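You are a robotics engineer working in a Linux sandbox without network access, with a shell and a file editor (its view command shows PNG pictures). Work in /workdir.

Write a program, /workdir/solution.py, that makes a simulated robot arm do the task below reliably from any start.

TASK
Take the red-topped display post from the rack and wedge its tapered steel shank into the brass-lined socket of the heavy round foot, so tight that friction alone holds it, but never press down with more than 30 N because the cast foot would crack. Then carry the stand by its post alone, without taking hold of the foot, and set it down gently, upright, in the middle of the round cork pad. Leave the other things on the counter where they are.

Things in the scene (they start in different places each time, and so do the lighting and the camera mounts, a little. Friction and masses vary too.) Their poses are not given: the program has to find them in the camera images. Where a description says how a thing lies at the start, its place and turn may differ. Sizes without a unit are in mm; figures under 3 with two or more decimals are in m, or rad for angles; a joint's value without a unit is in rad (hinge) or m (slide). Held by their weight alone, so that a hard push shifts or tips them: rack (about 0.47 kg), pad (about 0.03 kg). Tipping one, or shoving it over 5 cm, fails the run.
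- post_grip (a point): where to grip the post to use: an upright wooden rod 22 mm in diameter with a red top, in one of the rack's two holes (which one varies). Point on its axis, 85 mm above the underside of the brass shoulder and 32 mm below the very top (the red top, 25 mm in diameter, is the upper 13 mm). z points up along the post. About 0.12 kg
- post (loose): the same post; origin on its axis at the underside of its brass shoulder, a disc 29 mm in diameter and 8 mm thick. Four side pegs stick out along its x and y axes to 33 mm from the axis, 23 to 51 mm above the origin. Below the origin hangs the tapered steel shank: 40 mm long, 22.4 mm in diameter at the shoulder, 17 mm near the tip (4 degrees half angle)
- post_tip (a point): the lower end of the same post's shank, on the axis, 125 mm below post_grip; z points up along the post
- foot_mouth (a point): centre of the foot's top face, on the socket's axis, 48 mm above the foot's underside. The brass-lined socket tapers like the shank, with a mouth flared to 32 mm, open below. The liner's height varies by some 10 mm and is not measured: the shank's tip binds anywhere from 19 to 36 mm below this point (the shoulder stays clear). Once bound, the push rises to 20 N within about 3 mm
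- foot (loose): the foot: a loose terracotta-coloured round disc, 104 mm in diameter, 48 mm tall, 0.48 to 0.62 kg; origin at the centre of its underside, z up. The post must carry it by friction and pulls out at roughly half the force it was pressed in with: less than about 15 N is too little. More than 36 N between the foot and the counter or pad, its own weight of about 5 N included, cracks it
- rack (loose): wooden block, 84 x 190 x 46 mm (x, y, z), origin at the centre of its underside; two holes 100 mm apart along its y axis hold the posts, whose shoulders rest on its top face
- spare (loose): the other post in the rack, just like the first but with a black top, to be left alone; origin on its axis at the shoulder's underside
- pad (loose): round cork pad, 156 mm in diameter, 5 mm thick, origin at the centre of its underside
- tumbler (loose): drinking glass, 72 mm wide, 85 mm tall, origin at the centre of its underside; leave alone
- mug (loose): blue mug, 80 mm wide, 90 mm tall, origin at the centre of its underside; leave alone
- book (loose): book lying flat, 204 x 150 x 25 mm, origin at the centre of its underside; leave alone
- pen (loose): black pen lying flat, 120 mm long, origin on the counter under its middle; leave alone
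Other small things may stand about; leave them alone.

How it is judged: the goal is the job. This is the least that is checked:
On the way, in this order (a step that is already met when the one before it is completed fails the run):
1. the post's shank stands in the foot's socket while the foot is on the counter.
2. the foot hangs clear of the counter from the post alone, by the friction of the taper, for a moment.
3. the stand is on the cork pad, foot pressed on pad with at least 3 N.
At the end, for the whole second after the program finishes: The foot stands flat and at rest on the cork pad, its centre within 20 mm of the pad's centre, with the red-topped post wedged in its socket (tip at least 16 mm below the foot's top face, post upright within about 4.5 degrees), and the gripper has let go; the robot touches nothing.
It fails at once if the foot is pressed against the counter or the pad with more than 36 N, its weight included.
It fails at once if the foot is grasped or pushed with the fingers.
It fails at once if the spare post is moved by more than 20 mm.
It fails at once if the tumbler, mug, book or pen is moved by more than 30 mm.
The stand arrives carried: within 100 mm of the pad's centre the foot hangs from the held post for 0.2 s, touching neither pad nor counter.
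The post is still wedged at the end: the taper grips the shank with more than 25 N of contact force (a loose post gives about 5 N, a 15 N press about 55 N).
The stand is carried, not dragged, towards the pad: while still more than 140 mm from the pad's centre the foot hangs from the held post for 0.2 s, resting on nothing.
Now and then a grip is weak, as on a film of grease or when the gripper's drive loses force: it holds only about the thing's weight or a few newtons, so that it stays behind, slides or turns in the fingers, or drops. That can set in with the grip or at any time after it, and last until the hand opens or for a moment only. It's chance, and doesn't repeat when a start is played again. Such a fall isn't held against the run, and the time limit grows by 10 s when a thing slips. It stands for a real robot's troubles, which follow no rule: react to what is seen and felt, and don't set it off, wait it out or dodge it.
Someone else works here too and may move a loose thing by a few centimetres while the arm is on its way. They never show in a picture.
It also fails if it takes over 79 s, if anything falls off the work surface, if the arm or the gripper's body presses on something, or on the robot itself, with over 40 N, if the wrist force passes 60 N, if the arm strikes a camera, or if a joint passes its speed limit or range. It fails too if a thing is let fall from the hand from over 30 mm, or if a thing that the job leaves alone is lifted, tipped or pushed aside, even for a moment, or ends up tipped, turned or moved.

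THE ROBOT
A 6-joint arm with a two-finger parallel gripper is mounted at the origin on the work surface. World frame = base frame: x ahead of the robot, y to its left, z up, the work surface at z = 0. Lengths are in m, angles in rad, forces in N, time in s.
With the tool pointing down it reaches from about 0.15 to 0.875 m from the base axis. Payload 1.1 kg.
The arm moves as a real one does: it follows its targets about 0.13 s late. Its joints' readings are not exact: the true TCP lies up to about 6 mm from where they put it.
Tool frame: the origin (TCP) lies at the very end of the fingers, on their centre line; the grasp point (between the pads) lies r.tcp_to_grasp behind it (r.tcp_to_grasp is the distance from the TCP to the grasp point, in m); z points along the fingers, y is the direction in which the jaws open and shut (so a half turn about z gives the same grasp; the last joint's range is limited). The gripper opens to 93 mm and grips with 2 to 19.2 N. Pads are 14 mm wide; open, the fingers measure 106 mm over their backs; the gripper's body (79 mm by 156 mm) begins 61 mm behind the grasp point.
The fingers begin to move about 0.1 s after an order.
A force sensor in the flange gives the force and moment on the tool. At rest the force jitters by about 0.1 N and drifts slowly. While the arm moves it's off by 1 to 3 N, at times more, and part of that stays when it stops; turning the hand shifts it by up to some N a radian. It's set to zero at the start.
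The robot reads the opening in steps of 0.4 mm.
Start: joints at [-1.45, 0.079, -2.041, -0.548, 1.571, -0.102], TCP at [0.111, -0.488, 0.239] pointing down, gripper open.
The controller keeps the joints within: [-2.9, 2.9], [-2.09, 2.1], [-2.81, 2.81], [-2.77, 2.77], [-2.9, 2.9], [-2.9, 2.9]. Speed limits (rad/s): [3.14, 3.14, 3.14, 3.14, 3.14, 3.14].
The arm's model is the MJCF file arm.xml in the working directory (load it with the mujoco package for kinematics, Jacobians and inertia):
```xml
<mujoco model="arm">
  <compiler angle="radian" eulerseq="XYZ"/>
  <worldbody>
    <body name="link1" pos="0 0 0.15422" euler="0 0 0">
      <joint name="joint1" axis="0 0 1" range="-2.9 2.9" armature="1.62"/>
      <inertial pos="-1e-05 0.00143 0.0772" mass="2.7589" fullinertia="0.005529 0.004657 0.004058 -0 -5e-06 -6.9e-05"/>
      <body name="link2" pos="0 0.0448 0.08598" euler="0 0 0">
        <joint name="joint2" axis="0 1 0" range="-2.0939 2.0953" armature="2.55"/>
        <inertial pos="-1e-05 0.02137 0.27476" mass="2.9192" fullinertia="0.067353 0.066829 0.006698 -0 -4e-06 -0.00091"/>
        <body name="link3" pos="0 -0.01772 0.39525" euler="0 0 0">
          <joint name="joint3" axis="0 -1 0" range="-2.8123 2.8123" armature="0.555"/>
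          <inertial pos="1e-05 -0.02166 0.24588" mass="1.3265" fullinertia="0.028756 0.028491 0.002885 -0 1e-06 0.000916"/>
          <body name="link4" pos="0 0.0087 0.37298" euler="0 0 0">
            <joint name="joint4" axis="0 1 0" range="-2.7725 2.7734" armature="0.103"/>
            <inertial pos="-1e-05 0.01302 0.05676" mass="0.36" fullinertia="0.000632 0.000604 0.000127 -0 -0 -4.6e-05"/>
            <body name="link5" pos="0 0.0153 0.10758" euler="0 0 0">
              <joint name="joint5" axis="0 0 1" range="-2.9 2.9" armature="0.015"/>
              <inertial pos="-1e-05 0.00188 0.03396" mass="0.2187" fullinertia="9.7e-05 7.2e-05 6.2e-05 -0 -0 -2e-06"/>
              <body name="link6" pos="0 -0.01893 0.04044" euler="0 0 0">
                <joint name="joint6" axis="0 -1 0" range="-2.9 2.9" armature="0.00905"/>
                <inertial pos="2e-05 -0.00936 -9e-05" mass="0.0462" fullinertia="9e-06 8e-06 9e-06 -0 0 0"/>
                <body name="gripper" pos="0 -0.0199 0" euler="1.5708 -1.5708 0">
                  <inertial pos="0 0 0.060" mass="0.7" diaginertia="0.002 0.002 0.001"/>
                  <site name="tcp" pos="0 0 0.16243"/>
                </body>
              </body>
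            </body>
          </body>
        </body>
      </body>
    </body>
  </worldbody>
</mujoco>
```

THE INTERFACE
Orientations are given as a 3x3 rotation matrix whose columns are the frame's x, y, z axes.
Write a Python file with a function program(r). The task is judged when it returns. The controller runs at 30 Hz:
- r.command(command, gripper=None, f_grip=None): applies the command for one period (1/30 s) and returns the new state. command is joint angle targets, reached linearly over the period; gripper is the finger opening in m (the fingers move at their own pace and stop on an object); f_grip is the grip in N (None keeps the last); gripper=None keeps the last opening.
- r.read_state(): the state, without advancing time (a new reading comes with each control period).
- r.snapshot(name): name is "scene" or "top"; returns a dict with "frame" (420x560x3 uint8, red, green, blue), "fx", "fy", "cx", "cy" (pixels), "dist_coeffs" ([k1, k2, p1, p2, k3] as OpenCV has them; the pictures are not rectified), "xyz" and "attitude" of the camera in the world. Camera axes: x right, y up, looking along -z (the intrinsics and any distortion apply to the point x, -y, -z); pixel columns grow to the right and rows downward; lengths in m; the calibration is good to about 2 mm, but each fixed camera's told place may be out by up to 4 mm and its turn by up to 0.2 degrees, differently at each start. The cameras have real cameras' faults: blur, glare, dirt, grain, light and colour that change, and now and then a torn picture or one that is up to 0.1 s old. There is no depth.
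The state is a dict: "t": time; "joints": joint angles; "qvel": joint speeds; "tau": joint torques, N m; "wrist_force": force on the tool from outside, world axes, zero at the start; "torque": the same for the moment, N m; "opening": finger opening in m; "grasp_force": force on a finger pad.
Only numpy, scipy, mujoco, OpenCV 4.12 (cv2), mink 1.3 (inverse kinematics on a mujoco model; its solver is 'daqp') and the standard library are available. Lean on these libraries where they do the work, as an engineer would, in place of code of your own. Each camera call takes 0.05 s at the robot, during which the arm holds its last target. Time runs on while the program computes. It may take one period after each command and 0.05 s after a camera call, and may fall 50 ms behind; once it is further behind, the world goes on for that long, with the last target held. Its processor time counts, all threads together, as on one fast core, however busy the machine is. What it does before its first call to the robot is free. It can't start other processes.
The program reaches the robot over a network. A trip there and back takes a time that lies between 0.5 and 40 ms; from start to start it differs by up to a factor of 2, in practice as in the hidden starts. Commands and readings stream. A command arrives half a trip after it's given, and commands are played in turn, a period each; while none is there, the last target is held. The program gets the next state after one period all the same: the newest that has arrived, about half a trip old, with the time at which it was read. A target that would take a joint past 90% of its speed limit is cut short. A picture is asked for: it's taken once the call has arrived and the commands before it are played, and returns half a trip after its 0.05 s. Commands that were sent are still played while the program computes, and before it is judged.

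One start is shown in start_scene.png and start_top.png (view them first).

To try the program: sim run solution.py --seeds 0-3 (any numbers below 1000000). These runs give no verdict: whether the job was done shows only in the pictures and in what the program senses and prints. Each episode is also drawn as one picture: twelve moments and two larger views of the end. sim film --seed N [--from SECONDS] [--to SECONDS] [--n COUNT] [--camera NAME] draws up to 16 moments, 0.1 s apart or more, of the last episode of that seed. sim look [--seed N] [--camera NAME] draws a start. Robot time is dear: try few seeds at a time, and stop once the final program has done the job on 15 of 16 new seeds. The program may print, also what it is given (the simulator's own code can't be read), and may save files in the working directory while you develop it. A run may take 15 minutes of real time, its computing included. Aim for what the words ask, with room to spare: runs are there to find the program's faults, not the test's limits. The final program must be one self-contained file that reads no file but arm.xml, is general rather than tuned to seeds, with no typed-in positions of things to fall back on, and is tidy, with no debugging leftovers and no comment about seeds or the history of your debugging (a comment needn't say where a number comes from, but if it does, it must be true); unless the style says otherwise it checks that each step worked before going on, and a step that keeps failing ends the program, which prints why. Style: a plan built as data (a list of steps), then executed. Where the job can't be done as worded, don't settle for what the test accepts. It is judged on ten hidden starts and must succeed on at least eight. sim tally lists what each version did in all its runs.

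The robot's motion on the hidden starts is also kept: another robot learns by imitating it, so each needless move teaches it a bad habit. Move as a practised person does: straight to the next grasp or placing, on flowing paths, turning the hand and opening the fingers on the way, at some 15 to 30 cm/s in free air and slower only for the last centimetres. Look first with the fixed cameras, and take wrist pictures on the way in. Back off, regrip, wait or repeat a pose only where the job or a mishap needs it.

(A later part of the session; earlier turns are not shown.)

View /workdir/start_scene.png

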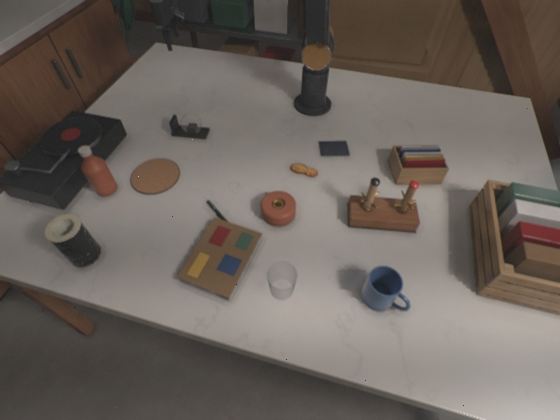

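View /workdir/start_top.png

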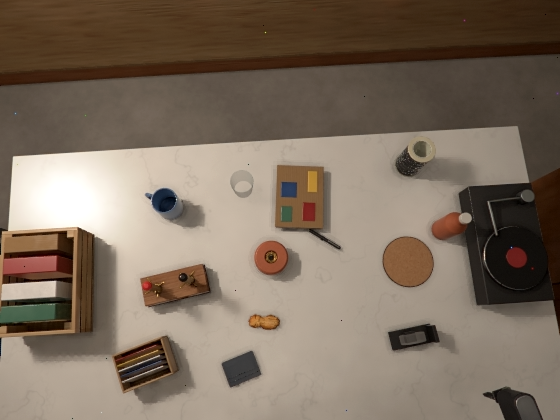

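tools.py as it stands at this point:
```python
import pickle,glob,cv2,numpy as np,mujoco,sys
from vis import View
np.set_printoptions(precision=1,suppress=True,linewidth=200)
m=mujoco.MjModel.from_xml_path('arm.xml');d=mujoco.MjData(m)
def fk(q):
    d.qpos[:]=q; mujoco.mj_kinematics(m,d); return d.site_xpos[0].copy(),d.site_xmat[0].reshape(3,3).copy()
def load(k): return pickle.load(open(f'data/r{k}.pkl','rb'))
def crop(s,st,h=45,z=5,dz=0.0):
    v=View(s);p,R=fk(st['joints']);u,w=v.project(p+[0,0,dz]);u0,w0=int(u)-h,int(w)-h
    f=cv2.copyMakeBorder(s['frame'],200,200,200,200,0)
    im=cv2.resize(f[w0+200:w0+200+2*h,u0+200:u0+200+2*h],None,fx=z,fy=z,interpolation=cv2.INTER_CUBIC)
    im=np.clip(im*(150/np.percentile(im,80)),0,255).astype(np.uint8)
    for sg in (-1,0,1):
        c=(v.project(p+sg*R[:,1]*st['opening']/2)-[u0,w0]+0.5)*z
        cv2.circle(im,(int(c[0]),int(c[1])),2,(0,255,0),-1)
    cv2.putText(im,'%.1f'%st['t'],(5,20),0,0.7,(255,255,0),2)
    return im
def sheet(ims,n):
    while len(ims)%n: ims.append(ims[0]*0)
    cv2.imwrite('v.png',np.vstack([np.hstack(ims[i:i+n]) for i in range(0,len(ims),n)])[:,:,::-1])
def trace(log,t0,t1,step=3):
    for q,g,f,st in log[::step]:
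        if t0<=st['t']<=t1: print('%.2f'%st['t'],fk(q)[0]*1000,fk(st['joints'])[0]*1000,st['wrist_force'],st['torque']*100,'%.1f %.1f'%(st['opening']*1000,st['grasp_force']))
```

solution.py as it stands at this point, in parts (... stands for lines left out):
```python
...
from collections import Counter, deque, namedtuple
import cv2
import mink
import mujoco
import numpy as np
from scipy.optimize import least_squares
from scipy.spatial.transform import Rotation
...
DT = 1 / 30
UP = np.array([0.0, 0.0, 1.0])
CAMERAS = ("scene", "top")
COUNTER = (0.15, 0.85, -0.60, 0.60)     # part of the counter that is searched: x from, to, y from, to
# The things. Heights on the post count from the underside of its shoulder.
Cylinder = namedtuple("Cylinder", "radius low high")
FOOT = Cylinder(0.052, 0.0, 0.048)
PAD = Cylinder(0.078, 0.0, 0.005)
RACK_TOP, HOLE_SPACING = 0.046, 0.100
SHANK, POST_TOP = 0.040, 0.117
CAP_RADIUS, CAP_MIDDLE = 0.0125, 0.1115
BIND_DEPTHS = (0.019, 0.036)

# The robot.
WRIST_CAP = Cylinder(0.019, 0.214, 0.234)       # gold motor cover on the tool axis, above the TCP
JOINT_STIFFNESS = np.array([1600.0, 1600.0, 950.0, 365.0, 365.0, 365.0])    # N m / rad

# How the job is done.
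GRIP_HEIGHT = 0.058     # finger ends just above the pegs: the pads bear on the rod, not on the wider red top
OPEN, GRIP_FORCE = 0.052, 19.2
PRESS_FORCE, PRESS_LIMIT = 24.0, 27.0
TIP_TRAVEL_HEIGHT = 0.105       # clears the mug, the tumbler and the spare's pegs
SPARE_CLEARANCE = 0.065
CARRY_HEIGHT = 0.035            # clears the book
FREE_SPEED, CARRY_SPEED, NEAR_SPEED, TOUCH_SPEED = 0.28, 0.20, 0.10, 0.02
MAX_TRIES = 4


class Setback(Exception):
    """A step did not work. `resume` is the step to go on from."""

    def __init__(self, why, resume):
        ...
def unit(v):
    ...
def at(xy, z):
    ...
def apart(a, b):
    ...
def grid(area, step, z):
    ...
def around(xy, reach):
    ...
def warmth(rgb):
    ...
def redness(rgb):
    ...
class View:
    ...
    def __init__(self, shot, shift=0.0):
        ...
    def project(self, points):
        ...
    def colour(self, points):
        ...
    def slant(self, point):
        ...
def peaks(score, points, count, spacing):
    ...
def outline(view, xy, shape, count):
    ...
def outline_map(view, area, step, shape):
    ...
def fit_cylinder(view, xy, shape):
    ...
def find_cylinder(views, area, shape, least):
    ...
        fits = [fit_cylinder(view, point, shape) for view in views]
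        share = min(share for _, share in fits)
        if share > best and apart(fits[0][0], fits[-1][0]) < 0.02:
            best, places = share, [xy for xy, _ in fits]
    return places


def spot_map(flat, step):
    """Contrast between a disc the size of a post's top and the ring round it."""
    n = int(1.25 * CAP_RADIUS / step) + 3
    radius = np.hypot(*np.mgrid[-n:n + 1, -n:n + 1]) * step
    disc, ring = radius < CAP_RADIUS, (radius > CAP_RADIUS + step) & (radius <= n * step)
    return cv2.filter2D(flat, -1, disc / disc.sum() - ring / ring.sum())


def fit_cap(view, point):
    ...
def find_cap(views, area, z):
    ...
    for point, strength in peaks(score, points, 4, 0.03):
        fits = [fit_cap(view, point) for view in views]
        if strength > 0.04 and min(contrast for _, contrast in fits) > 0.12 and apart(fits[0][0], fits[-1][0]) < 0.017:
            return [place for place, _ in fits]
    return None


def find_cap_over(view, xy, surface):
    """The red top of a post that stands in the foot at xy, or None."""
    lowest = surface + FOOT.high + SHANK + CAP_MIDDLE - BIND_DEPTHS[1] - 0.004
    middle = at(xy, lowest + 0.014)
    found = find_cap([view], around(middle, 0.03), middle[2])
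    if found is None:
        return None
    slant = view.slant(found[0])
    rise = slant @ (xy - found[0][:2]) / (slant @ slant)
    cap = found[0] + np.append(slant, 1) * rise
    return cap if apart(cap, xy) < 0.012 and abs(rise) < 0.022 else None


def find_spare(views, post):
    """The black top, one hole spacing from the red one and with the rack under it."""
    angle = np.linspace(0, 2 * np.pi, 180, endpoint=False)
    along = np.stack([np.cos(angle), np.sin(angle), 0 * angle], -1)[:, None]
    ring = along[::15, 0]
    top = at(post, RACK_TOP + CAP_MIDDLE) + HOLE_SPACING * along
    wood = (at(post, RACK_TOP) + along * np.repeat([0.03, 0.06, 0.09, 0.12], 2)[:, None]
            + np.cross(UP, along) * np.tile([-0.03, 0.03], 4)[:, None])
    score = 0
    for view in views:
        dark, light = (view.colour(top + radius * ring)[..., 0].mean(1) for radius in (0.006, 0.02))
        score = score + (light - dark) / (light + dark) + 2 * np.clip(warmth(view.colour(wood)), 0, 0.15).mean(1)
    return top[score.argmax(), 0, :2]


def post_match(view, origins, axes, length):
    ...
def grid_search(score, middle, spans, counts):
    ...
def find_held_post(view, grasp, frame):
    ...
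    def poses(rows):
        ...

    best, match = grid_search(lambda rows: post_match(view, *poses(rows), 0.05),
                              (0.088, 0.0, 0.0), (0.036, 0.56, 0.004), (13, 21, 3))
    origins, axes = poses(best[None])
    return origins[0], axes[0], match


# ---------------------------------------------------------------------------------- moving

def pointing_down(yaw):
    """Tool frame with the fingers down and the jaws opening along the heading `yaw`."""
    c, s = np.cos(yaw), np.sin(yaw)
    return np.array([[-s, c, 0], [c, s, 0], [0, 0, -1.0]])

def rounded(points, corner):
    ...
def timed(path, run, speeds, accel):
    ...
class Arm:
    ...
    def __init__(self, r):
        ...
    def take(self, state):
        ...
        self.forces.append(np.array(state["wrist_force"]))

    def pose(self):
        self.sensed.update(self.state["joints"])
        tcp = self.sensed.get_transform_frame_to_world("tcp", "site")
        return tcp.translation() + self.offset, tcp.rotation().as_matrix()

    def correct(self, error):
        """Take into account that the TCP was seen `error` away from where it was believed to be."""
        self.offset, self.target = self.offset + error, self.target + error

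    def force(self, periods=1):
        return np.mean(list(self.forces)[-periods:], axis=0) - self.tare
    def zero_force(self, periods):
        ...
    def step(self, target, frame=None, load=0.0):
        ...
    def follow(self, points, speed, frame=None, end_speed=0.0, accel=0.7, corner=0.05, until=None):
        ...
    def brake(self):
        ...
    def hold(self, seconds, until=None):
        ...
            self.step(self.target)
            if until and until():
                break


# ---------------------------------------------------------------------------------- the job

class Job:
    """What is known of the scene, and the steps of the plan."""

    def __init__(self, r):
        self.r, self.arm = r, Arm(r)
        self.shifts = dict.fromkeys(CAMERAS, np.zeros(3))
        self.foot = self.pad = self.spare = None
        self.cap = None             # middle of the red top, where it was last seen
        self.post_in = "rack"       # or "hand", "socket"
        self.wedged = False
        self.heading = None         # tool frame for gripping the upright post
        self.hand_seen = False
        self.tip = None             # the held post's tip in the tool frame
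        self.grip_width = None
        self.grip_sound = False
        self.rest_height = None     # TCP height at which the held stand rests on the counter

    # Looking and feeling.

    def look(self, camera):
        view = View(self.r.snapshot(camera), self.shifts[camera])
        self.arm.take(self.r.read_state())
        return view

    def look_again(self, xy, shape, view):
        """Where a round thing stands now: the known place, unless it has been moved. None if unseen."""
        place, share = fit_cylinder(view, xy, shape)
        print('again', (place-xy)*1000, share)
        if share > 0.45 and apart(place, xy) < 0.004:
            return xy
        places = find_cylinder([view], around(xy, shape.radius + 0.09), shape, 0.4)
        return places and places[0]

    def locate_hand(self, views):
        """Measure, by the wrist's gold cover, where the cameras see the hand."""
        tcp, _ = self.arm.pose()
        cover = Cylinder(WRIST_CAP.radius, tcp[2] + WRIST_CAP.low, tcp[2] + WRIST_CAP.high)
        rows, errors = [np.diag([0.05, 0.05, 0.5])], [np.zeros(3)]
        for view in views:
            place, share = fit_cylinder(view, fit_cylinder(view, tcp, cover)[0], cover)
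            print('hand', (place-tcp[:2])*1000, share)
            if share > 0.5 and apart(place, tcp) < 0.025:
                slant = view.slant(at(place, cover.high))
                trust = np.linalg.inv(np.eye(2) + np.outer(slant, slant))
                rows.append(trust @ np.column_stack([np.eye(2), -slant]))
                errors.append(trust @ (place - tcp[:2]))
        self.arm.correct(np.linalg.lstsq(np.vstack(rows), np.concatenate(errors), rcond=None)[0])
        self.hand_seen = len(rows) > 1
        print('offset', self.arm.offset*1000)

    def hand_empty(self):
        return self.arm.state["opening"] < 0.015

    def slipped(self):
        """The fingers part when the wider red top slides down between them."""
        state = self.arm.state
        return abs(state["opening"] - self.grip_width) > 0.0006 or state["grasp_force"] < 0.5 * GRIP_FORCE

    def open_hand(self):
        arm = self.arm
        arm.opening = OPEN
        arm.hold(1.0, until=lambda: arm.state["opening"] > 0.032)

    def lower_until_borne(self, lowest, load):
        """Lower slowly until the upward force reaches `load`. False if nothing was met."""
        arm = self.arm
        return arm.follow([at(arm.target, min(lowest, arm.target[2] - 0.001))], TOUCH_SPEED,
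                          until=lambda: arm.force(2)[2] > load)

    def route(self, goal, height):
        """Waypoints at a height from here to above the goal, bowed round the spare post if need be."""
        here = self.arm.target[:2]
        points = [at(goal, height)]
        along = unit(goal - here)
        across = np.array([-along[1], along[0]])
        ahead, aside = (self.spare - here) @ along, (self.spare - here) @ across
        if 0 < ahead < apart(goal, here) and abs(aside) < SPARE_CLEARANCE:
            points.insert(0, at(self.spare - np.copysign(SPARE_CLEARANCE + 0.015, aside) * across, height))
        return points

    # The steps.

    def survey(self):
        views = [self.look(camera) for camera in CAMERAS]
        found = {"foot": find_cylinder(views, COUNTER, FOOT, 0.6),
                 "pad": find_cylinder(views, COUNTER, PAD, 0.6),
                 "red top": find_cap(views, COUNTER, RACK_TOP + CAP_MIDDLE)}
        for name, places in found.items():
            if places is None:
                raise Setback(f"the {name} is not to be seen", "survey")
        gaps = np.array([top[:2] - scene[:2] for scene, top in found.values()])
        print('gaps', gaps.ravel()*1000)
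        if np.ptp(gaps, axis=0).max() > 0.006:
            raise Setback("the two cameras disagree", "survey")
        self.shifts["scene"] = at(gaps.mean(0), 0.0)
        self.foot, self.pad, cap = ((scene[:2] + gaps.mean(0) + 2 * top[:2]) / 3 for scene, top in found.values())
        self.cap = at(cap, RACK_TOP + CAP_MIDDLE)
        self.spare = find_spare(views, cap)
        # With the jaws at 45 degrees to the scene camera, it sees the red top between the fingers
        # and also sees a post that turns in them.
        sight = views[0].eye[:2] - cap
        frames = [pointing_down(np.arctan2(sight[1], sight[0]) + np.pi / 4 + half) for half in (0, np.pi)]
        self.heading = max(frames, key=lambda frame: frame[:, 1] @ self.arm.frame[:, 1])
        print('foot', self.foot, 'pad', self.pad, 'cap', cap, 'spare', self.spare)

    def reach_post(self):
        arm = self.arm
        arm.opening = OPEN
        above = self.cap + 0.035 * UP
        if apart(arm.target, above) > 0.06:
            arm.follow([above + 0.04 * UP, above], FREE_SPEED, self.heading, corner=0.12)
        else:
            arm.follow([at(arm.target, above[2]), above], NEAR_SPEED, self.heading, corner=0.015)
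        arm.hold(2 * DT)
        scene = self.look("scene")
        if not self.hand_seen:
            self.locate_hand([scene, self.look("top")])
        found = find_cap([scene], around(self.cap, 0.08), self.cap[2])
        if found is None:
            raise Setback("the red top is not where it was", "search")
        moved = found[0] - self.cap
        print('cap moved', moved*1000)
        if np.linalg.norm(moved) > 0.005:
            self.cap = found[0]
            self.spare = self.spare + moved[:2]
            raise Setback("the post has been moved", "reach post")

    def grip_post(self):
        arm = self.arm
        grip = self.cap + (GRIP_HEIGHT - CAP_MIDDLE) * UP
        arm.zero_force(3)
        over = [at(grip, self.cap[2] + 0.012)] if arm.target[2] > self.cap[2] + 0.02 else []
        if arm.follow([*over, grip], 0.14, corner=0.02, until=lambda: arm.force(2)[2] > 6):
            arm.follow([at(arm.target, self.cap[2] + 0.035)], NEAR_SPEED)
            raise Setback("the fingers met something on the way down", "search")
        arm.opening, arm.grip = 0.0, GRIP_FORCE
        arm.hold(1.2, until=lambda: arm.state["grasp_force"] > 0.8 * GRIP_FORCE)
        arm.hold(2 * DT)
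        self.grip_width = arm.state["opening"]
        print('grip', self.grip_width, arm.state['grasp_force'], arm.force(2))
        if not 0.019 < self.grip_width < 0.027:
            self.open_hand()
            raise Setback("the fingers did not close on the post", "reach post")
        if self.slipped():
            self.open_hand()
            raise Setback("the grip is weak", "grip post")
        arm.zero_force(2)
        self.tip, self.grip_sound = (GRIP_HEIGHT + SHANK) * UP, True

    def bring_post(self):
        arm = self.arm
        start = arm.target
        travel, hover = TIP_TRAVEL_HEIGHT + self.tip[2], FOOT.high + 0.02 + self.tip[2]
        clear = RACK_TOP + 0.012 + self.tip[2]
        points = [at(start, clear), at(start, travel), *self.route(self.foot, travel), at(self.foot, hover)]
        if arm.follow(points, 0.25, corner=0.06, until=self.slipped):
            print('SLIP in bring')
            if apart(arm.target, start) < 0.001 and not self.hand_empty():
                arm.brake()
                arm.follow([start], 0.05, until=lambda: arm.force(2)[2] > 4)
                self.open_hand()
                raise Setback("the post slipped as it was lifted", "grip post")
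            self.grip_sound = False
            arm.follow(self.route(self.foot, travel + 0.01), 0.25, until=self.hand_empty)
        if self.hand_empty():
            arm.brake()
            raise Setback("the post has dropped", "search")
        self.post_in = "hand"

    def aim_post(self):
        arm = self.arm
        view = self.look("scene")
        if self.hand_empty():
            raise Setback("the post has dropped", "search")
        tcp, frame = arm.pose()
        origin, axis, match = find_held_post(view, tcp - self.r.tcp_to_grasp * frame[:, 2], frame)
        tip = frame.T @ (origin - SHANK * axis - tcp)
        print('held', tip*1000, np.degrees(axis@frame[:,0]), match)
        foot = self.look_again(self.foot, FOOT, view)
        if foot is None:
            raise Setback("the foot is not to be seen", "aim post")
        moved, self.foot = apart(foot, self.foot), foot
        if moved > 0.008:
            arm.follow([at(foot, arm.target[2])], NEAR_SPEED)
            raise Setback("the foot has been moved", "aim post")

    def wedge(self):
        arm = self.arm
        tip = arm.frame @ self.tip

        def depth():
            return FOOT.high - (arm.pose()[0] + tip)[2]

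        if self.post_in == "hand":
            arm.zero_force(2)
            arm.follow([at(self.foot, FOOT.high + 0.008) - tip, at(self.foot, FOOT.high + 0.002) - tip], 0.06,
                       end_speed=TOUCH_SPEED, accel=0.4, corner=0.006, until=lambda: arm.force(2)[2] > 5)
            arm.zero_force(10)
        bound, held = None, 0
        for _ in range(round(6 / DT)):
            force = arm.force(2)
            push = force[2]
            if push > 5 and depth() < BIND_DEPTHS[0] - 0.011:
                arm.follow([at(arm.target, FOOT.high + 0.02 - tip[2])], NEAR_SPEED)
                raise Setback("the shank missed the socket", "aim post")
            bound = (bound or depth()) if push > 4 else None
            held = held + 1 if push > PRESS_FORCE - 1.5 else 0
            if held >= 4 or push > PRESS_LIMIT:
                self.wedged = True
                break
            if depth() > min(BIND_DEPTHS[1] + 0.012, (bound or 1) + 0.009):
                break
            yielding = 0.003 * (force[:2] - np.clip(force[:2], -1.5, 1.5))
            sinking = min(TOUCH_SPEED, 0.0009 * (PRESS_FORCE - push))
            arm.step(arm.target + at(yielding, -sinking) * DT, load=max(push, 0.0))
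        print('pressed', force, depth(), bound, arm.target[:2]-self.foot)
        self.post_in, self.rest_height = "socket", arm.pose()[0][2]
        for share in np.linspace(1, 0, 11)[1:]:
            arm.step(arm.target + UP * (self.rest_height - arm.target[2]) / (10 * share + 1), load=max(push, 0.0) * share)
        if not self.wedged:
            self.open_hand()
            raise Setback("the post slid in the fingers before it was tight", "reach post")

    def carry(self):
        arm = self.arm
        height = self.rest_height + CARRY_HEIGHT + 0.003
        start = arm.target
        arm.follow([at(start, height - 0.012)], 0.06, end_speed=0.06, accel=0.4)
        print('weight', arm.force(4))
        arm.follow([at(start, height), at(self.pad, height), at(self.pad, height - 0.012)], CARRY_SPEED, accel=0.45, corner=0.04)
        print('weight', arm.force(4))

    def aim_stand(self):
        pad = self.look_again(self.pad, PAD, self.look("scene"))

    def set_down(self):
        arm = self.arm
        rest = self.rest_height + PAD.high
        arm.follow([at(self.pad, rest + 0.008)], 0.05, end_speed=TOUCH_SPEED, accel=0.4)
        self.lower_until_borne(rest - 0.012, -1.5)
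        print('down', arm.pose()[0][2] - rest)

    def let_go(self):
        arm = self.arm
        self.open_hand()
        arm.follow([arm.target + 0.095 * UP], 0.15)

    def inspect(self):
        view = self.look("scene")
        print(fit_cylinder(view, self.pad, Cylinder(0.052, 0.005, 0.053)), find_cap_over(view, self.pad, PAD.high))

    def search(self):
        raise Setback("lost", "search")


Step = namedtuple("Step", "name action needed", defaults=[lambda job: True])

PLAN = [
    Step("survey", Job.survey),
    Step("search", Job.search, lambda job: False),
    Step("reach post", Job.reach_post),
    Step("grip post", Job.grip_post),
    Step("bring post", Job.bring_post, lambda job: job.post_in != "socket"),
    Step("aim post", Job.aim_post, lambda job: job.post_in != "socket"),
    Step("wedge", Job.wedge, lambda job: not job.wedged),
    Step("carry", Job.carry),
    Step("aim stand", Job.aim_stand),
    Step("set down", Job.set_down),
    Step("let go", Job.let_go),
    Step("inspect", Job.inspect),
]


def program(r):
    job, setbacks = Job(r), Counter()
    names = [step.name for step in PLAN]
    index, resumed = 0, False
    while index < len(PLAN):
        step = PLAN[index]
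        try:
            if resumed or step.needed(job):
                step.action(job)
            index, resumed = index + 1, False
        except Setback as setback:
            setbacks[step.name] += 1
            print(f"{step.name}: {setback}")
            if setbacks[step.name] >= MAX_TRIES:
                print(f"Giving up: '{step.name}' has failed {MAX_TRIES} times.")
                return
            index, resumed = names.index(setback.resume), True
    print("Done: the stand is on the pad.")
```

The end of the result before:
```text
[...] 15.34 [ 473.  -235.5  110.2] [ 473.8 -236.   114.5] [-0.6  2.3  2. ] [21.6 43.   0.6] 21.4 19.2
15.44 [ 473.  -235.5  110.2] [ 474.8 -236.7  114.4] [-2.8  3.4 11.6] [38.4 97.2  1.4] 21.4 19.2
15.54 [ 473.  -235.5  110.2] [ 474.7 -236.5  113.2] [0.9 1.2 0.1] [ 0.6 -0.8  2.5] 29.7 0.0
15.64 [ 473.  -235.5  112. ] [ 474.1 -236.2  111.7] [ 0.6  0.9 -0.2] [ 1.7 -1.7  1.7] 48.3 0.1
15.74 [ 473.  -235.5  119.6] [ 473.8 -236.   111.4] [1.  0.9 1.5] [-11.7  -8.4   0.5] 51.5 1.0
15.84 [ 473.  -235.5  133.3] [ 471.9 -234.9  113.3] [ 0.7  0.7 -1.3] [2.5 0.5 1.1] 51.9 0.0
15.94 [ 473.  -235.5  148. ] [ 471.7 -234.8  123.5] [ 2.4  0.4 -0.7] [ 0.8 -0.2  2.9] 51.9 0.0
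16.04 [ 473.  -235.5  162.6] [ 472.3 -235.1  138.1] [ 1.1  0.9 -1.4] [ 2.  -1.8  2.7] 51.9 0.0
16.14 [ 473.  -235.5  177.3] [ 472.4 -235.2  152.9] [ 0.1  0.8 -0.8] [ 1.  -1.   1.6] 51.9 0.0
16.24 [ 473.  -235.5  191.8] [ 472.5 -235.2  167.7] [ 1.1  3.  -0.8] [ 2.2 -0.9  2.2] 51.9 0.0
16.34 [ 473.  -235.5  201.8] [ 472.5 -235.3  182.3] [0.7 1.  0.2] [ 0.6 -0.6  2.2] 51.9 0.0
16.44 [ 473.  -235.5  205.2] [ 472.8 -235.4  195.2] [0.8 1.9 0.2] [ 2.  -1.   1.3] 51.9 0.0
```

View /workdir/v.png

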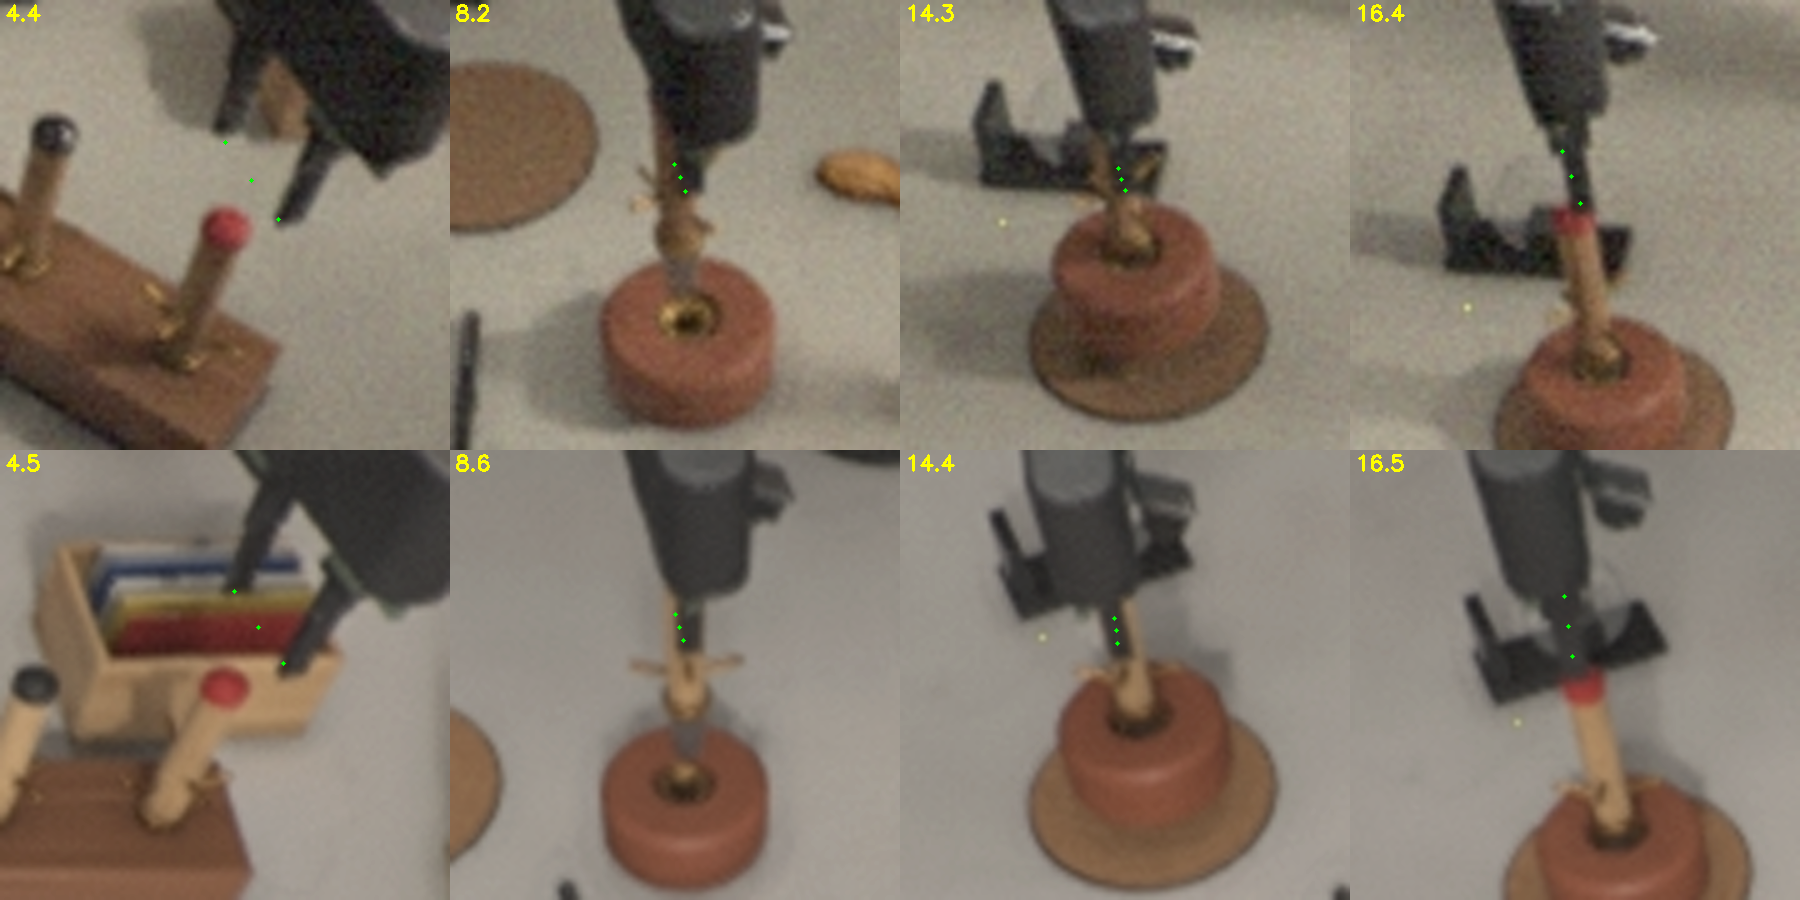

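```bash
cd /workdir; python - <<'E'
s=open('solution.py').read()

a=s.index("def find_cap_over"); b=s.index("def find_spare")
s=s[:a]+'''def find_cap_over(view, xy):
    """The red top of a post that stands upright in the foot at xy, or None."""
    z = FOOT.high + SHANK + CAP_MIDDLE - np.mean(BIND_DEPTHS)
    found = find_cap([view], around(xy, 0.04), z)
    if found is None:
        return None
    slant = view.slant(found[0])
    rise = slant @ (xy - found[0][:2]) / (slant @ slant)
    cap = found[0] + np.append(slant, 1) * rise
    return cap if apart(cap, xy) < 0.012 and abs(rise) < 0.022 else None


'''+s[b:]

a=s.index("# ---------------------------------------------------------------------------------- moving")
s=s[:a]+'''def find_loose_post(views):
    """The red-topped post in any pose: the middle of its red top and its axis, or None."""
    step, spots = 0.004, []
    for z in np.arange(0.012, 0.19, 0.01):
        points = grid(COUNTER, step, z)
        score = np.min([spot_map(redness(view.colour(points)), step) for view in views], 0)
        spots += [(strength, point) for point, strength in peaks(score, points, 3, 0.03) if strength > 0.03]
    best, found, tried = 0.4, None, []
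    for strength, point in sorted(spots, key=lambda spot: -spot[0]):
        if len(tried) == 5 or any(np.linalg.norm(point - other) < 0.03 for other in tried):
            continue
        tried.append(point)
        (first, contrast), (second, other_contrast) = (fit_cap(view, point) for view in views)
        spread = views[0].slant(first) - views[1].slant(second)
        rise = spread @ (second - first)[:2] / (spread @ spread)
        cap = second + np.append(views[1].slant(second), 1) * rise
        if min(contrast, other_contrast) < 0.1 or abs(rise) > 0.015:
            continue
        if cap[2] > 0.14:
            return cap, UP

        def axes(rows):
            heading, slope = rows.T
            return np.column_stack([np.cos(heading) * np.cos(slope), np.sin(heading) * np.cos(slope), np.sin(slope)])

        steepest = np.arcsin(np.clip(cap[2] / (CAP_MIDDLE + SHANK), 0.1, 1))
        row, match = grid_search(
            lambda rows: np.mean([post_match(view, cap - CAP_MIDDLE * axes(rows), axes(rows), 0.1) for view in views], 0),
            (0.0, steepest - 0.15), (np.pi, 0.15), (120, 4))
        print('lying', cap, row, match, strength)
        if match > best:
            best, found = match, (cap, axes(row[None])[0])
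    return found


'''+s[a:]

a=s.index("class Job:")
s=s[:a]+'''class Job:
    """What is known of the scene, and the steps of the plan."""

    def __init__(self, r):
        self.r, self.arm = r, Arm(r)
        self.shifts = dict.fromkeys(CAMERAS, np.zeros(3))   # brings the cameras into one frame
        self.scene_eye = None
        self.hand_seen = False
        self.foot = self.pad = self.spare = None
        self.cap, self.axis = None, UP      # middle of the red top and the post's axis, as last seen
        self.post_on = "rack"               # or "counter", "hand", "foot"
        self.wedged = False
        self.grip_width = None
        self.grip_true = False              # the post sits in the fingers as it should for pressing
        self.tip = None                     # the held post's tip, in the tool frame
        self.rest_height = None             # TCP height at which the held stand rests on the counter

    # Looking and feeling.

    def look(self, camera):
        view = View(self.r.snapshot(camera), self.shifts[camera])
        self.arm.take(self.r.read_state())
        return view

    def locate_hand(self, views):
        """Measure, by the wrist's gold cover, where the cameras see the hand."""
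        tcp, _ = self.arm.pose()
        cover = Cylinder(WRIST_COVER.radius, tcp[2] + WRIST_COVER.low, tcp[2] + WRIST_COVER.high)
        rows, errors = [np.diag([0.05, 0.05, 0.7])], [np.zeros(3)]
        for view in views:
            place, share = fit_cylinder(view, fit_cylinder(view, tcp, cover)[0], cover)
            print('hand', (place-tcp[:2])*1000, share)
            if share > 0.5 and apart(place, tcp) < 0.025:
                slant = view.slant(at(place, cover.high))
                trust = np.linalg.inv(np.eye(2) + np.outer(slant, slant))
                rows.append(trust @ np.column_stack([np.eye(2), -slant]))
                errors.append(trust @ (place - tcp[:2]))
        self.arm.correct(np.linalg.lstsq(np.vstack(rows), np.concatenate(errors), rcond=None)[0])
        self.hand_seen = len(rows) > 1
        print('offset', self.arm.offset*1000)

    def hand_empty(self):
        return self.arm.state["opening"] < 0.015

    def slipped(self):
        """The grip has lost its force, or the fingers have parted over the wider red top or shut."""
        state = self.arm.state
        return abs(state["opening"] - self.grip_width) > 0.0006 or state["grasp_force"] < 0.6 * self.arm.grip

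    def foot_hangs(self):
        return self.arm.force(6)[2] < -2.0

    # Ways of moving.

    def jaws_along(self, yaw):
        """Of the two tool frames with the jaws along a heading, the one that leaves the last joint most room."""
        tcp = self.arm.target
        radial = np.array([tcp[1], -tcp[0], 0.0])
        start = max((pointing_down(yaw), pointing_down(yaw + np.pi)), key=lambda frame: frame[:, 1] @ self.arm.frame[:, 1])
        return start

    def in_sight(self, xy):
        """With the jaws at 45 degrees to the scene camera, it sees a post between them and sees it turn."""
        sight = self.scene_eye[:2] - xy[:2]
        return self.arm.jaws_along(np.arctan2(sight[1], sight[0]) + np.pi / 4, xy)

    def route(self, goal, height):
        """Waypoints at a height from here to above the goal, bowed round the spare post if need be."""
        here = self.arm.target[:2]
        points = [at(goal, height)]
        along = (goal - here) / (apart(goal, here) + 1e-9)
        across = np.array([-along[1], along[0]])
        ahead, aside = (self.spare - here) @ along, (self.spare - here) @ across
        if 0 < ahead < apart(goal, here) and abs(aside) < SPARE_CLEARANCE:
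            points.insert(0, at(self.spare - np.copysign(SPARE_CLEARANCE + 0.015, aside) * across, height))
        return points

    def open_hand(self, opening=OPEN):
        arm = self.arm
        arm.opening = opening
        arm.hold(1.0, until=lambda: arm.state["opening"] > 0.032)

    def close_hand(self, force):
        arm = self.arm
        arm.opening, arm.grip = 0.0, force
        arm.hold(1.0, until=lambda: arm.state["grasp_force"] > 0.8 * force)
        arm.hold(2 * DT)
        self.grip_width = arm.state["opening"]
        print('grip', self.grip_width, arm.state['grasp_force'], arm.force(2))
        if not 0.019 < self.grip_width < 0.028:
            self.open_hand()
            raise Setback("the fingers did not close on the post", "search")

    def descend_open(self, points, speed):
        arm = self.arm
        arm.zero_force(3)
        if arm.follow(points, speed, corner=0.02, until=lambda: arm.force(2)[2] > 6):
            raise Setback("the hand met something on the way down", "search")

    # The steps.

    def survey(self):
        views = [self.look(camera) for camera in CAMERAS]
        found = {"foot": find_cylinder(views, COUNTER, FOOT, 0.6),
                 "pad": find_cylinder(views, COUNTER, PAD, 0.6),
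                 "red top": find_cap(views, COUNTER, RACK_TOP + CAP_MIDDLE)}
        for name, places in found.items():
            if places is None:
                raise Setback(f"the {name} is not to be seen", "survey")
        gaps = np.array([top[:2] - scene[:2] for scene, top in found.values()])
        print('gaps', gaps.ravel()*1000)
        if np.ptp(gaps, axis=0).max() > 0.006:
            raise Setback("the two cameras disagree", "survey")
        self.shifts["scene"], self.scene_eye = at(gaps.mean(0), 0.0), views[0].eye
        self.foot, self.pad, cap = ((scene[:2] + gaps.mean(0) + 2 * top[:2]) / 3 for scene, top in found.values())
        self.cap = at(cap, RACK_TOP + CAP_MIDDLE)
        self.spare = find_spare(views, cap)
        print('foot', self.foot, 'pad', self.pad, 'cap', cap, 'spare', self.spare)

    def search(self):
        """After a mishap: draw the empty hand back out of the cameras' way and find the post again."""
        arm = self.arm
        arm.opening = max(arm.opening, OPEN)
        aside = at(0.25 * unit(arm.target[:2]), 0.27)
        arm.follow([at(arm.target, 0.27), aside], FREE_SPEED, arm.upright())
        arm.hold(0.2)
        views = [self.look(camera) for camera in CAMERAS]
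        found = find_loose_post(views)
        if found is None:
            raise Setback("the post is not to be seen", "search")
        self.cap, self.axis = found
        feet = find_cylinder(views, COUNTER, FOOT, 0.6)
        self.foot = self.foot if feet is None else np.mean(feet, axis=0)
        if self.axis[2] < 0.99:
            self.post_on, self.wedged = "counter", False
        elif self.post_on == "foot" or apart(self.cap, self.foot) < 0.02:
            self.post_on = "foot"
            self.foot = self.cap[:2] if feet is None else self.foot
        else:
            self.post_on, self.spare = "rack", find_spare(views, self.cap)
        print('search', self.post_on, self.cap, self.axis, self.foot)

    def stand_post_up(self):
        """Take a fallen post lightly by its red top and swing it up about its tip."""
        arm = self.arm
        flat = unit(at(self.axis, 0.0))
        grip = at(self.cap, max(self.cap[2] - 0.016, 0.005))
        frame = arm.jaws_along(np.arctan2(flat[0], -flat[1]), grip)
        arm.follow([at(grip, 0.24), grip + 0.06 * UP], FREE_SPEED, frame, corner=0.08)
        self.descend_open([grip], 0.06)
        self.close_hand(LIGHT_GRIP)
        length = CAP_MIDDLE + SHANK
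        hinge = grip - length * self.axis
        arm.follow([hinge + length * (np.cos(angle) * flat + np.sin(angle) * UP)
                    for angle in np.linspace(np.arcsin(self.axis[2]), np.pi / 2, 8)[1:]], 0.12)
        self.close_hand(GRIP_FORCE)
        self.tip = (length - (self.cap[2] - grip[2])) * UP
        self.post_on, self.grip_true = "hand", False

    def reach_post(self):
        arm = self.arm
        arm.opening = OPEN
        above, frame = self.cap + 0.04 * UP, self.in_sight(self.cap)
        if apart(arm.target, above) > 0.08:
            arm.follow([above + 0.04 * UP, above], FREE_SPEED, frame, corner=0.1)
        else:
            arm.follow([at(arm.target, above[2]), above], 0.15, frame, corner=0.015)
        arm.hold(2 * DT)
        scene = self.look("scene")
        if not self.hand_seen:
            self.locate_hand([scene, self.look("top")])
        if self.post_on == "foot":
            cap = find_cap_over(scene, self.cap[:2])
        else:
            cap, = find_cap([scene], around(self.cap, 0.08), self.cap[2]) or [None]
        if cap is None:
            raise Setback("the red top is not where it was", "search")
        print('cap moved', (cap - self.cap)*1000)
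        if apart(cap, self.cap) > 0.005:
            self.cap = cap
            if self.post_on == "rack":
                self.spare = find_spare([scene], cap)
            raise Setback("the post has been moved", "reach post")
        self.cap[2] = cap[2]

    def grip_post(self):
        arm = self.arm
        grip = self.cap + (GRIP_HEIGHT - CAP_MIDDLE) * UP
        over = [self.cap + 0.012 * UP] if arm.target[2] > self.cap[2] + 0.02 else []
        self.descend_open([*over, grip], 0.14)
        self.close_hand(GRIP_FORCE)
        if self.slipped():
            self.open_hand()
            raise Setback("the grip is weak", "grip post")
        arm.zero_force(2)
        if self.post_on == "foot":
            arm.tare[2] -= POST_WEIGHT
        self.tip, self.grip_true, self.rest_height = (GRIP_HEIGHT + SHANK) * UP, True, grip[2]

    def bring_post(self):
        arm = self.arm
        start = arm.target
        clear, travel, hover = self.tip[2] + np.array([RACK_TOP + 0.012, TIP_TRAVEL_HEIGHT, FOOT.high + 0.02])
        if self.grip_true:
            points = [at(start, clear), at(start, travel), *self.route(self.foot, travel), at(self.foot, hover)]
            self.grip_true = not arm.follow(points, 0.25, corner=0.06, until=self.slipped)
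            if not self.grip_true and apart(arm.target, start) < 0.001 and not self.hand_empty():
                arm.follow([start], 0.05, until=lambda: arm.force(2)[2] > 4)
                self.open_hand()
                raise Setback("the post slipped as it was lifted", "reach post")
            if not self.grip_true:
                print('SLIP in bring')
                arm.follow(self.route(self.foot, travel + 0.01), 0.25, until=self.hand_empty)
        else:
            arm.follow([at(start, travel), *self.route(self.foot, travel)], CARRY_SPEED, self.in_sight(self.foot),
                       until=self.hand_empty)
        self.post_on = "hand"
        if self.hand_empty():
            arm.brake()
            raise Setback("the post has dropped", "search")

    def aim_post(self):
        """Check, just before going in, how the post hangs and where the foot stands."""
        arm = self.arm
        arm.hold(DT if self.grip_true else 5 * DT)
        view = self.look("scene")
        if self.hand_empty():
            raise Setback("the post has dropped", "search")
        foot = find_again(view, self.foot, FOOT)
        if foot is None:
            raise Setback("the foot is not to be seen", "aim post")
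        moved, self.foot = apart(foot, self.foot) > 0.008, foot
        tcp, frame = arm.pose()
        origin, axis, match = find_held_post(view, tcp - self.r.tcp_to_grasp * frame[:, 2], frame)
        tip, turn = frame.T @ (origin - SHANK * axis - tcp), np.arcsin(axis @ frame[:, 0])
        print('held', tip*1000, np.degrees(turn), match)
        shifted = abs(tip[0] - self.tip[0]) > 0.007 or abs(tip[2] - self.tip[2]) > 0.016
        if match > 0.3 and (shifted or not self.grip_true):
            self.tip, self.grip_true = tip, False
            frame = arm.upright() @ Rotation.from_euler("y", turn).as_matrix()
        else:
            frame = arm.frame
        hover = at(foot, FOOT.high + 0.02) - frame @ self.tip
        if moved or shifted and match > 0.3:
            arm.follow([at(hover, max(hover[2], arm.target[2])), hover], NEAR_SPEED, frame)
            raise Setback("the foot has been moved" if moved else "the post has shifted in the fingers", "aim post")
        if not self.grip_true:
            arm.follow([hover], NEAR_SPEED, frame)

    def wedge(self):
        """Press the shank home. A post that is not held truly is only stood in the socket and gripped anew."""
        arm = self.arm
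        tip = arm.frame @ self.tip
        goal = PRESS_FORCE if self.grip_true else SEAT_FORCE

        def depth():
            return FOOT.high - (arm.pose()[0] + tip)[2]

        if self.post_on == "hand":
            arm.zero_force(2)
            if not arm.follow([at(self.foot, FOOT.high + gap) - tip for gap in (0.008, 0.002)], 0.06, accel=0.4,
                              end_speed=TOUCH_SPEED, corner=0.006, until=lambda: arm.force(2)[2] > 4):
                arm.zero_force(10)
        bound, periods_held = None, 0
        for _ in range(round(6 / DT)):
            force = arm.force(2)
            push = max(force[2], 0.0)
            if push > 5 and self.post_on == "hand" and depth() < BIND_DEPTHS[0] - 0.011:
                arm.follow([at(arm.target, FOOT.high + 0.02 - tip[2])], NEAR_SPEED)
                self.grip_true = False
                raise Setback("the shank missed the socket", "aim post")
            bound = (bound or depth()) if push > 4 else None
            periods_held = periods_held + 1 if push > goal - 1.5 else 0
            if periods_held >= 4 or push > goal + 3:
                self.wedged = self.grip_true
                break
            if depth() > BIND_DEPTHS[1] + 0.012 or bound and depth() > bound + 0.009:
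                break
            yielding = 0.003 * (force[:2] - np.clip(force[:2], -1.5, 1.5))
            sinking = TOUCH_SPEED * min(1.0, (goal - push) / (0.9 * goal))
            arm.step(arm.target + at(yielding, -sinking) * DT, load=push)
        print('pressed', force, depth(), bound, arm.target[:2]+tip[:2]-self.foot)
        self.post_on, self.rest_height = "foot", arm.pose()[0][2]
        self.cap = at(arm.target + tip, FOOT.high + SHANK + CAP_MIDDLE - np.clip(depth(), *BIND_DEPTHS))
        for left in range(10, 0, -1):
            arm.step(arm.target + UP * (self.rest_height - arm.target[2]) / left, load=push * (left - 1) / 10)
        if not self.wedged or self.slipped():
            self.open_hand()
            raise Setback("the post stands in the socket but needs a new grip", "reach post")

    def carry(self):
        arm = self.arm
        start, height = arm.target, self.rest_height + CARRY_HEIGHT
        lost = arm.follow([at(start, height - 0.012)], 0.06, end_speed=0.06, accel=0.4, until=self.slipped)
        print('weight', arm.force(6))
        while lost or apart(arm.target, self.pad) > 0.001:
            if lost:
                self.check_load(start)
            points = [at(arm.target, height), at(self.pad, height), at(self.pad, height - 0.012)]
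            lost = arm.follow(points[lost:], CARRY_SPEED, accel=0.45, corner=0.04,
                              until=lambda: self.slipped() or not self.foot_hangs())
        print('weight', arm.force(6))

    def check_load(self, start):
        """The load or the grip has changed: stop and feel what is still in the hand."""
        arm = self.arm
        arm.brake()
        if not self.slipped():
            arm.hold(0.25)
        print('check load', arm.force(6), arm.state['opening'], arm.state['grasp_force'])
        if self.slipped():
            if not self.hand_empty():
                self.lower_until_borne(self.rest_height - 0.005, TOUCH_SPEED)
            self.open_hand(0.07)
            raise Setback("the stand slipped in the fingers", "search")
        if not self.foot_hangs():
            self.post_on, self.wedged = "hand", False
            self.foot = start[:2] if apart(start, arm.target) < 0.03 else arm.target[:2]
            arm.follow([at(arm.target, FOOT.high + 0.02 + self.tip[2])], NEAR_SPEED)
            raise Setback("the foot came off the post", "aim post")

    def lower_until_borne(self, lowest, speed):
        """Lower the held stand until its weight is off the hand. False if it met nothing."""
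        arm = self.arm
        borne = arm.follow([at(arm.target, lowest)], speed, until=lambda: arm.force(2)[2] > -2.0)
        if borne:
            arm.step(at(arm.target, arm.pose()[0][2]))
        return borne

    def aim_stand(self):
        arm = self.arm
        pad = find_again(self.look("scene"), self.pad, PAD)
        if pad is None:
            raise Setback("the pad is not to be seen", "aim stand")
        self.pad = pad
        if apart(pad, arm.target) > 0.006:
            arm.follow([at(pad, arm.target[2])], NEAR_SPEED, accel=0.45)
            raise Setback("the pad has been moved", "aim stand")

    def set_down(self):
        arm = self.arm
        rest = self.rest_height + PAD.high
        arm.follow([at(self.pad, rest + 0.004)], 0.05, end_speed=LANDING_SPEED, accel=0.3, until=lambda: arm.force(3)[2] > -1.5)
        if not self.lower_until_borne(rest - 0.015, LANDING_SPEED):
            raise Setback("the stand did not meet the pad", "set down")
        print('down', arm.pose()[0][2] - rest)

    def let_go(self):
        arm = self.arm
        self.open_hand(RELEASE)
        arm.follow([arm.target + 0.11 * UP], 0.18)

    def inspect(self):
        self.arm.hold(2 * DT)
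        view = self.look("scene")
        pad = find_again(view, self.pad, PAD)
        cap = None if pad is None else find_cap_over(view, pad)
        print('inspect', pad, cap)
        if cap is None:
            raise Setback("the stand is not seen upright in the middle of the pad", "search")


Step = namedtuple("Step", "name action needed", defaults=[lambda job: True])

PLAN = [
    Step("survey", Job.survey),
    Step("search", Job.search, lambda job: False),
    Step("stand post up", Job.stand_post_up, lambda job: job.post_on == "counter"),
    Step("reach post", Job.reach_post, lambda job: job.post_on != "hand"),
    Step("grip post", Job.grip_post, lambda job: job.post_on != "hand"),
    Step("bring post", Job.bring_post, lambda job: job.post_on != "foot"),
    Step("aim post", Job.aim_post, lambda job: job.post_on != "foot"),
    Step("wedge", Job.wedge, lambda job: not job.wedged),
    Step("carry", Job.carry),
    Step("aim stand", Job.aim_stand),
    Step("set down", Job.set_down),
    Step("let go", Job.let_go),
    Step("inspect", Job.inspect),
]


'''+s[s.index("def program(r):"):]
a=s.index("    def jaws_along(self, yaw):"); b=s.index("    def in_sight")
s=s[:a]+s[b:]
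s=s.replace('''    def correct(self, error):''','''    def jaws_along(self, yaw, place):
        """The tool frame with the jaws along a heading: the half turn that is nearer and within the last joint's range."""
        now = np.arctan2(self.frame[1, 1], self.frame[0, 1])
        turn = (yaw - now + np.pi / 2) % np.pi - np.pi / 2
        swing = np.arctan2(place[1], place[0]) - np.arctan2(self.target[1], self.target[0])
        last_joint = self.wanted.q[5] + swing - turn
        return pointing_down(now + turn + (np.copysign(np.pi, last_joint) if abs(last_joint) > 2.6 else 0))

    def upright(self):
        return pointing_down(np.arctan2(self.frame[1, 1], self.frame[0, 1]))

    def correct(self, error):''')
s=s.replace('''def spot_map(''','''def find_again(view, xy, shape):
    """Where a cylinder stands now: its known place unless it has been moved. None if it isn't seen."""
    place, share = fit_cylinder(view, xy, shape)
    print('again', (place-xy)*1000, share)
    if share > 0.45 and apart(place, xy) < 0.004:
        return xy
    return (find_cylinder([view], around(xy, shape.radius + 0.09), shape, 0.4) or [None])[0]


def spot_map(''')
s=s.replace("WRIST_CAP = Cylinder(0.019, 0.214, 0.234)  ","WRIST_COVER = Cylinder(0.019, 0.219, 0.239)")
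s=s.replace("GRIP_HEIGHT = 0.058","GRIP_HEIGHT = 0.059")
s=s.replace('''OPEN, GRIP_FORCE = 0.052, 19.2
PRESS_FORCE, PRESS_LIMIT = 24.0, 27.0
''','''OPEN, RELEASE = 0.046, 0.040
GRIP_FORCE, LIGHT_GRIP = 19.2, 6.0
PRESS_FORCE, SEAT_FORCE = 24.0, 7.0
''').replace("TOUCH_SPEED = 0.28, 0.20, 0.10, 0.02","TOUCH_SPEED, LANDING_SPEED = 0.28, 0.20, 0.10, 0.022, 0.008")
s=s.replace("BIND_DEPTHS = (0.019, 0.036)\n","BIND_DEPTHS = (0.019, 0.036)\nPOST_WEIGHT = 1.2\n").replace("CARRY_HEIGHT = 0.035","CARRY_HEIGHT = 0.038")
open('solution.py','w').write(s)
E
python - <<'E'
import os; os.chdir('/workdir')
from tools import *
log,sh=load(98615); print(log[0][0],log[-1][0], log[150][0], log[250][0])
E
cat solution.py rec.py > run.py; sim run run.py --seeds 2-5
```

```text
[-1.4  0.1 -2.  -0.5  1.6 -0.1] [-0.6  0.2 -2.  -0.6  1.6  0.5] [ 0.6  0.5 -1.9 -0.9  1.6  1.7] [-0.2  0.2 -2.3 -0.9  1.6  0.9]
seed 2: ran (13.64 s, 0.15 s of it while the program computed)
  peaks (forces smoothed over 0.04 s; joint_speed as a share of its limit): {'wrist_N': 15.34, 'joint_speed': 0.59}; upsets: ['foot was moved 19 mm at 7.2 s']
  printed:
    [0.00] gaps [ 4.4696 -1.7219  3.6929 -2.7526  3.8214 -0.1275]
    [0.00] foot [ 0.601  -0.1212] pad [ 0.5338 -0.3944] cap [0.4505 0.194 ] spare [0.4067 0.2839]
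    [3.64] hand [-8.8345  1.636 ] 0.8333333333333334
    [3.64] hand [1.5663 5.0036] 0.8125
    [3.64] offset [0.9026 2.7806 2.0022]
    [3.64] cap moved [ 0.1029 -0.8656 -0.    ]
    [5.04] grip 0.021384 19.193498073678725 [ 0.4004  0.3615 -1.1662]
    [7.51] again [16.2144 -9.1612] 0.9375
    [7.51] held [-19.3234  -0.      82.3899] 16.652445357682264 0.6143761
    [8.03] aim post: the foot has been moved
    [8.20] again [ 0.1468 -0.7118] 0.9375
    [8.20] held [ 1.7422 -0.     96.3189] -2.736904795780916 0.5325144
    [8.78] aim post: the post has shifted in the fingers
    [8.95] again [ 0.2221 -0.0732] 0.8958333333333334
    [8.95] held [ 8.3514 -0.     80.9935] -4.642791605504087 0.45116767
    [10.10] wedge: the shank missed the socket
    [10.27] again [-0.7213 -1.1308] 0.8541666666666666
    [10.27] held [ 76.1505   0.     135.2757] -30.449269064432478 0.4540396
    [11.26] aim post: the post has shifted in the fingers
    [11.43] again [ 0.589  -0.3538] 0.9791666666666666
    [11.43] held [  3.3508  -0.     104.3738] 2.6727335227262645 0.7661572
    [12.31] aim post: the post has shifted in the fingers
    [12.31] Giving up: 'aim post' has failed 4 times.
    log 97379
seed 3: ran (13.52 s, 0.13 s of it while the program computed)
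  peaks (forces smoothed over 0.04 s; joint_speed as a share of its limit): {'wrist_N': 20.27, 'joint_speed': 0.4}; upsets: ['foot was moved 25 mm at 2.6 s']
  printed:
    [0.00] gaps [-2.8074 -1.933  -2.1027 -4.2378 -1.8102 -2.4691]
    [0.00] foot [0.5549 0.0902] pad [ 0.5442 -0.239 ] cap [0.5969 0.3052] spare [0.6003 0.4051]
    [4.21] hand [-10.6719   1.8738] 0.8541666666666666
    [4.21] hand [1.     3.5094] 0.8333333333333334
    [4.21] offset [-0.8164  0.7599  2.8663]
    [4.21] cap moved [ 0.0027 -0.7016  0.    ]
    [5.61] grip 0.021384 19.170695452266955 [-0.104  -0.0352 -0.1983]
    [7.54] again [-12.0669  15.2696] 0.5833333333333334
    [7.54] held [33.274  -0.     62.7038] -26.342307588934737 0.654865
    [8.28] aim post: the foot has been moved
    [8.45] again [0.3643 1.0418] 0.875
    [8.45] held [-4.8617 -0.     93.4928] 8.127291732371711 0.5388817
    [9.37] aim post: the post has shifted in the fingers
    [9.53] again [0.7349 0.5336] 0.8958333333333334
    [9.53] held [ 2.7625  0.     85.2005] -1.6363674628936284 0.47936597
    [9.92] aim post: the post has shifted in the fingers
    [10.08] again [0.6077 0.5716] 0.8541666666666666
    [10.08] held [ 8.9741 -0.     74.9535] -5.9262170665971325 0.45173797
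    [11.17] wedge: the shank missed the socket
    [11.33] again [0.6031 0.5264] 0.8958333333333334
    [11.33] held [ 81.0557  -0.     104.1837] -37.00436460696521 0.4341316
    [12.18] aim post: the post has shifted in the fingers
    [12.18] Giving up: 'aim post' has failed 4 times.
    log 60943
seed 4: ran (17.85 s, 0.12 s of it while the program computed)
  peaks (forces smoothed over 0.04 s; joint_speed as a share of its limit): {'wrist_N': 22.18, 'joint_speed': 0.25}
  printed:
    [0.00] gaps [ 2.1995  0.4075  3.7307  2.6709  2.0422 -0.2129]
    [0.00] foot [ 0.5929 -0.0173] pad [ 0.4535 -0.2262] cap [0.5919 0.287 ] spare [0.5389 0.2022]
    [4.14] hand [-7.3861  6.8943] 0.7916666666666666
    [4.14] hand [-1.4181  3.5033] 0.8333333333333334
    [4.14] offset [-1.5794  4.5098  0.6845]
    [4.14] cap moved [0.5016 0.8768 0.    ]
    [5.53] grip 0.021384 19.23083162418152 [-0.232   0.5414  0.338 ]
    [7.83] again [-0.5193  0.019 ] 0.9166666666666666
    [7.83] held [ 3.3579 -0.     86.4973] -0.42673896581343707 0.6006362
    [11.38] pressed [-1.0159  1.644  23.4783] 0.02853735397114436 0.02570377671941486 [-0.0017  0.0016]
    [12.18] weight [-0.1394 -0.3901 -6.3579]
    [13.91] weight [-0.3798 -0.7552 -5.8551]
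    [13.91] again [-1.4343 -1.5264] 0.7708333333333334
    [15.29] down -0.0001257300147047835
    [16.46] again [-1.1034 -1.45  ] 0.75
    [16.46] inspect [ 0.4535 -0.2262] [ 0.4547 -0.2285  0.176 ]
    [16.46] Done: the stand is on the pad.
    log 98077
seed 5: ran (12.37 s, 0.33 s of it while the program computed)
  peaks (forces smoothed over 0.04 s; joint_speed as a share of its limit): {'wrist_N': 2.04, 'joint_speed': 0.5}
  printed:
    [0.00] gaps [-0.717   2.0428 -2.2637  4.4368 -1.5961  1.0167]
    [0.00] foot [0.6389 0.0497] pad [ 0.4737 -0.4507] cap [0.5851 0.1969] spare [0.6258 0.2882]
    [4.10] hand [-7.9959  3.9921] 0.7708333333333334
    [4.10] hand [-0.1718  3.8708] 0.8958333333333334
    [4.10] offset [-0.9769  3.5305  1.4913]
    [4.10] cap moved [-0.2919  1.1451 -0.    ]
    [5.52] grip 0.021384 19.198170196905266 [ 0.6431 -0.4468 -1.3555]
    [7.18] again [-0.9894  0.4085] 0.9375
    [7.18] held [ 73.3192  -0.     124.4405] -31.123067431506332 0.47538698
    [8.01] aim post: the post has shifted in the fingers
    [8.18] again [-0.8355  0.7416] 0.9375
    [8.18] held [  0.8317   0.     107.2957] 3.818190746751798 0.7817938
    [9.07] aim post: the post has shifted in the fingers
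    [9.24] again [-1.1062 -0.0802] 0.875
    [9.24] held [ 71.5281   0.     133.0116] -26.769046554748172 0.4934523
    [10.07] aim post: the post has shifted in the fingers
    [10.24] again [-0.5662  0.0755] 0.9375
    [10.24] held [  0.7275  -0.     108.3499] 2.245994556912833 0.7664855
    [11.03] aim post: the post has shifted in the fingers
    [11.03] Giving up: 'aim post' has failed 4 times.
    log 77948
seed 2 drawn, picture: /workdir/pics/film_12_2.png
seed 3 drawn, picture: /workdir/pics/film_12_3.png
seed 4 drawn, picture: /workdir/pics/film_12_4.png
seed 5 drawn, picture: /workdir/pics/film_12_5.png
4 run
```

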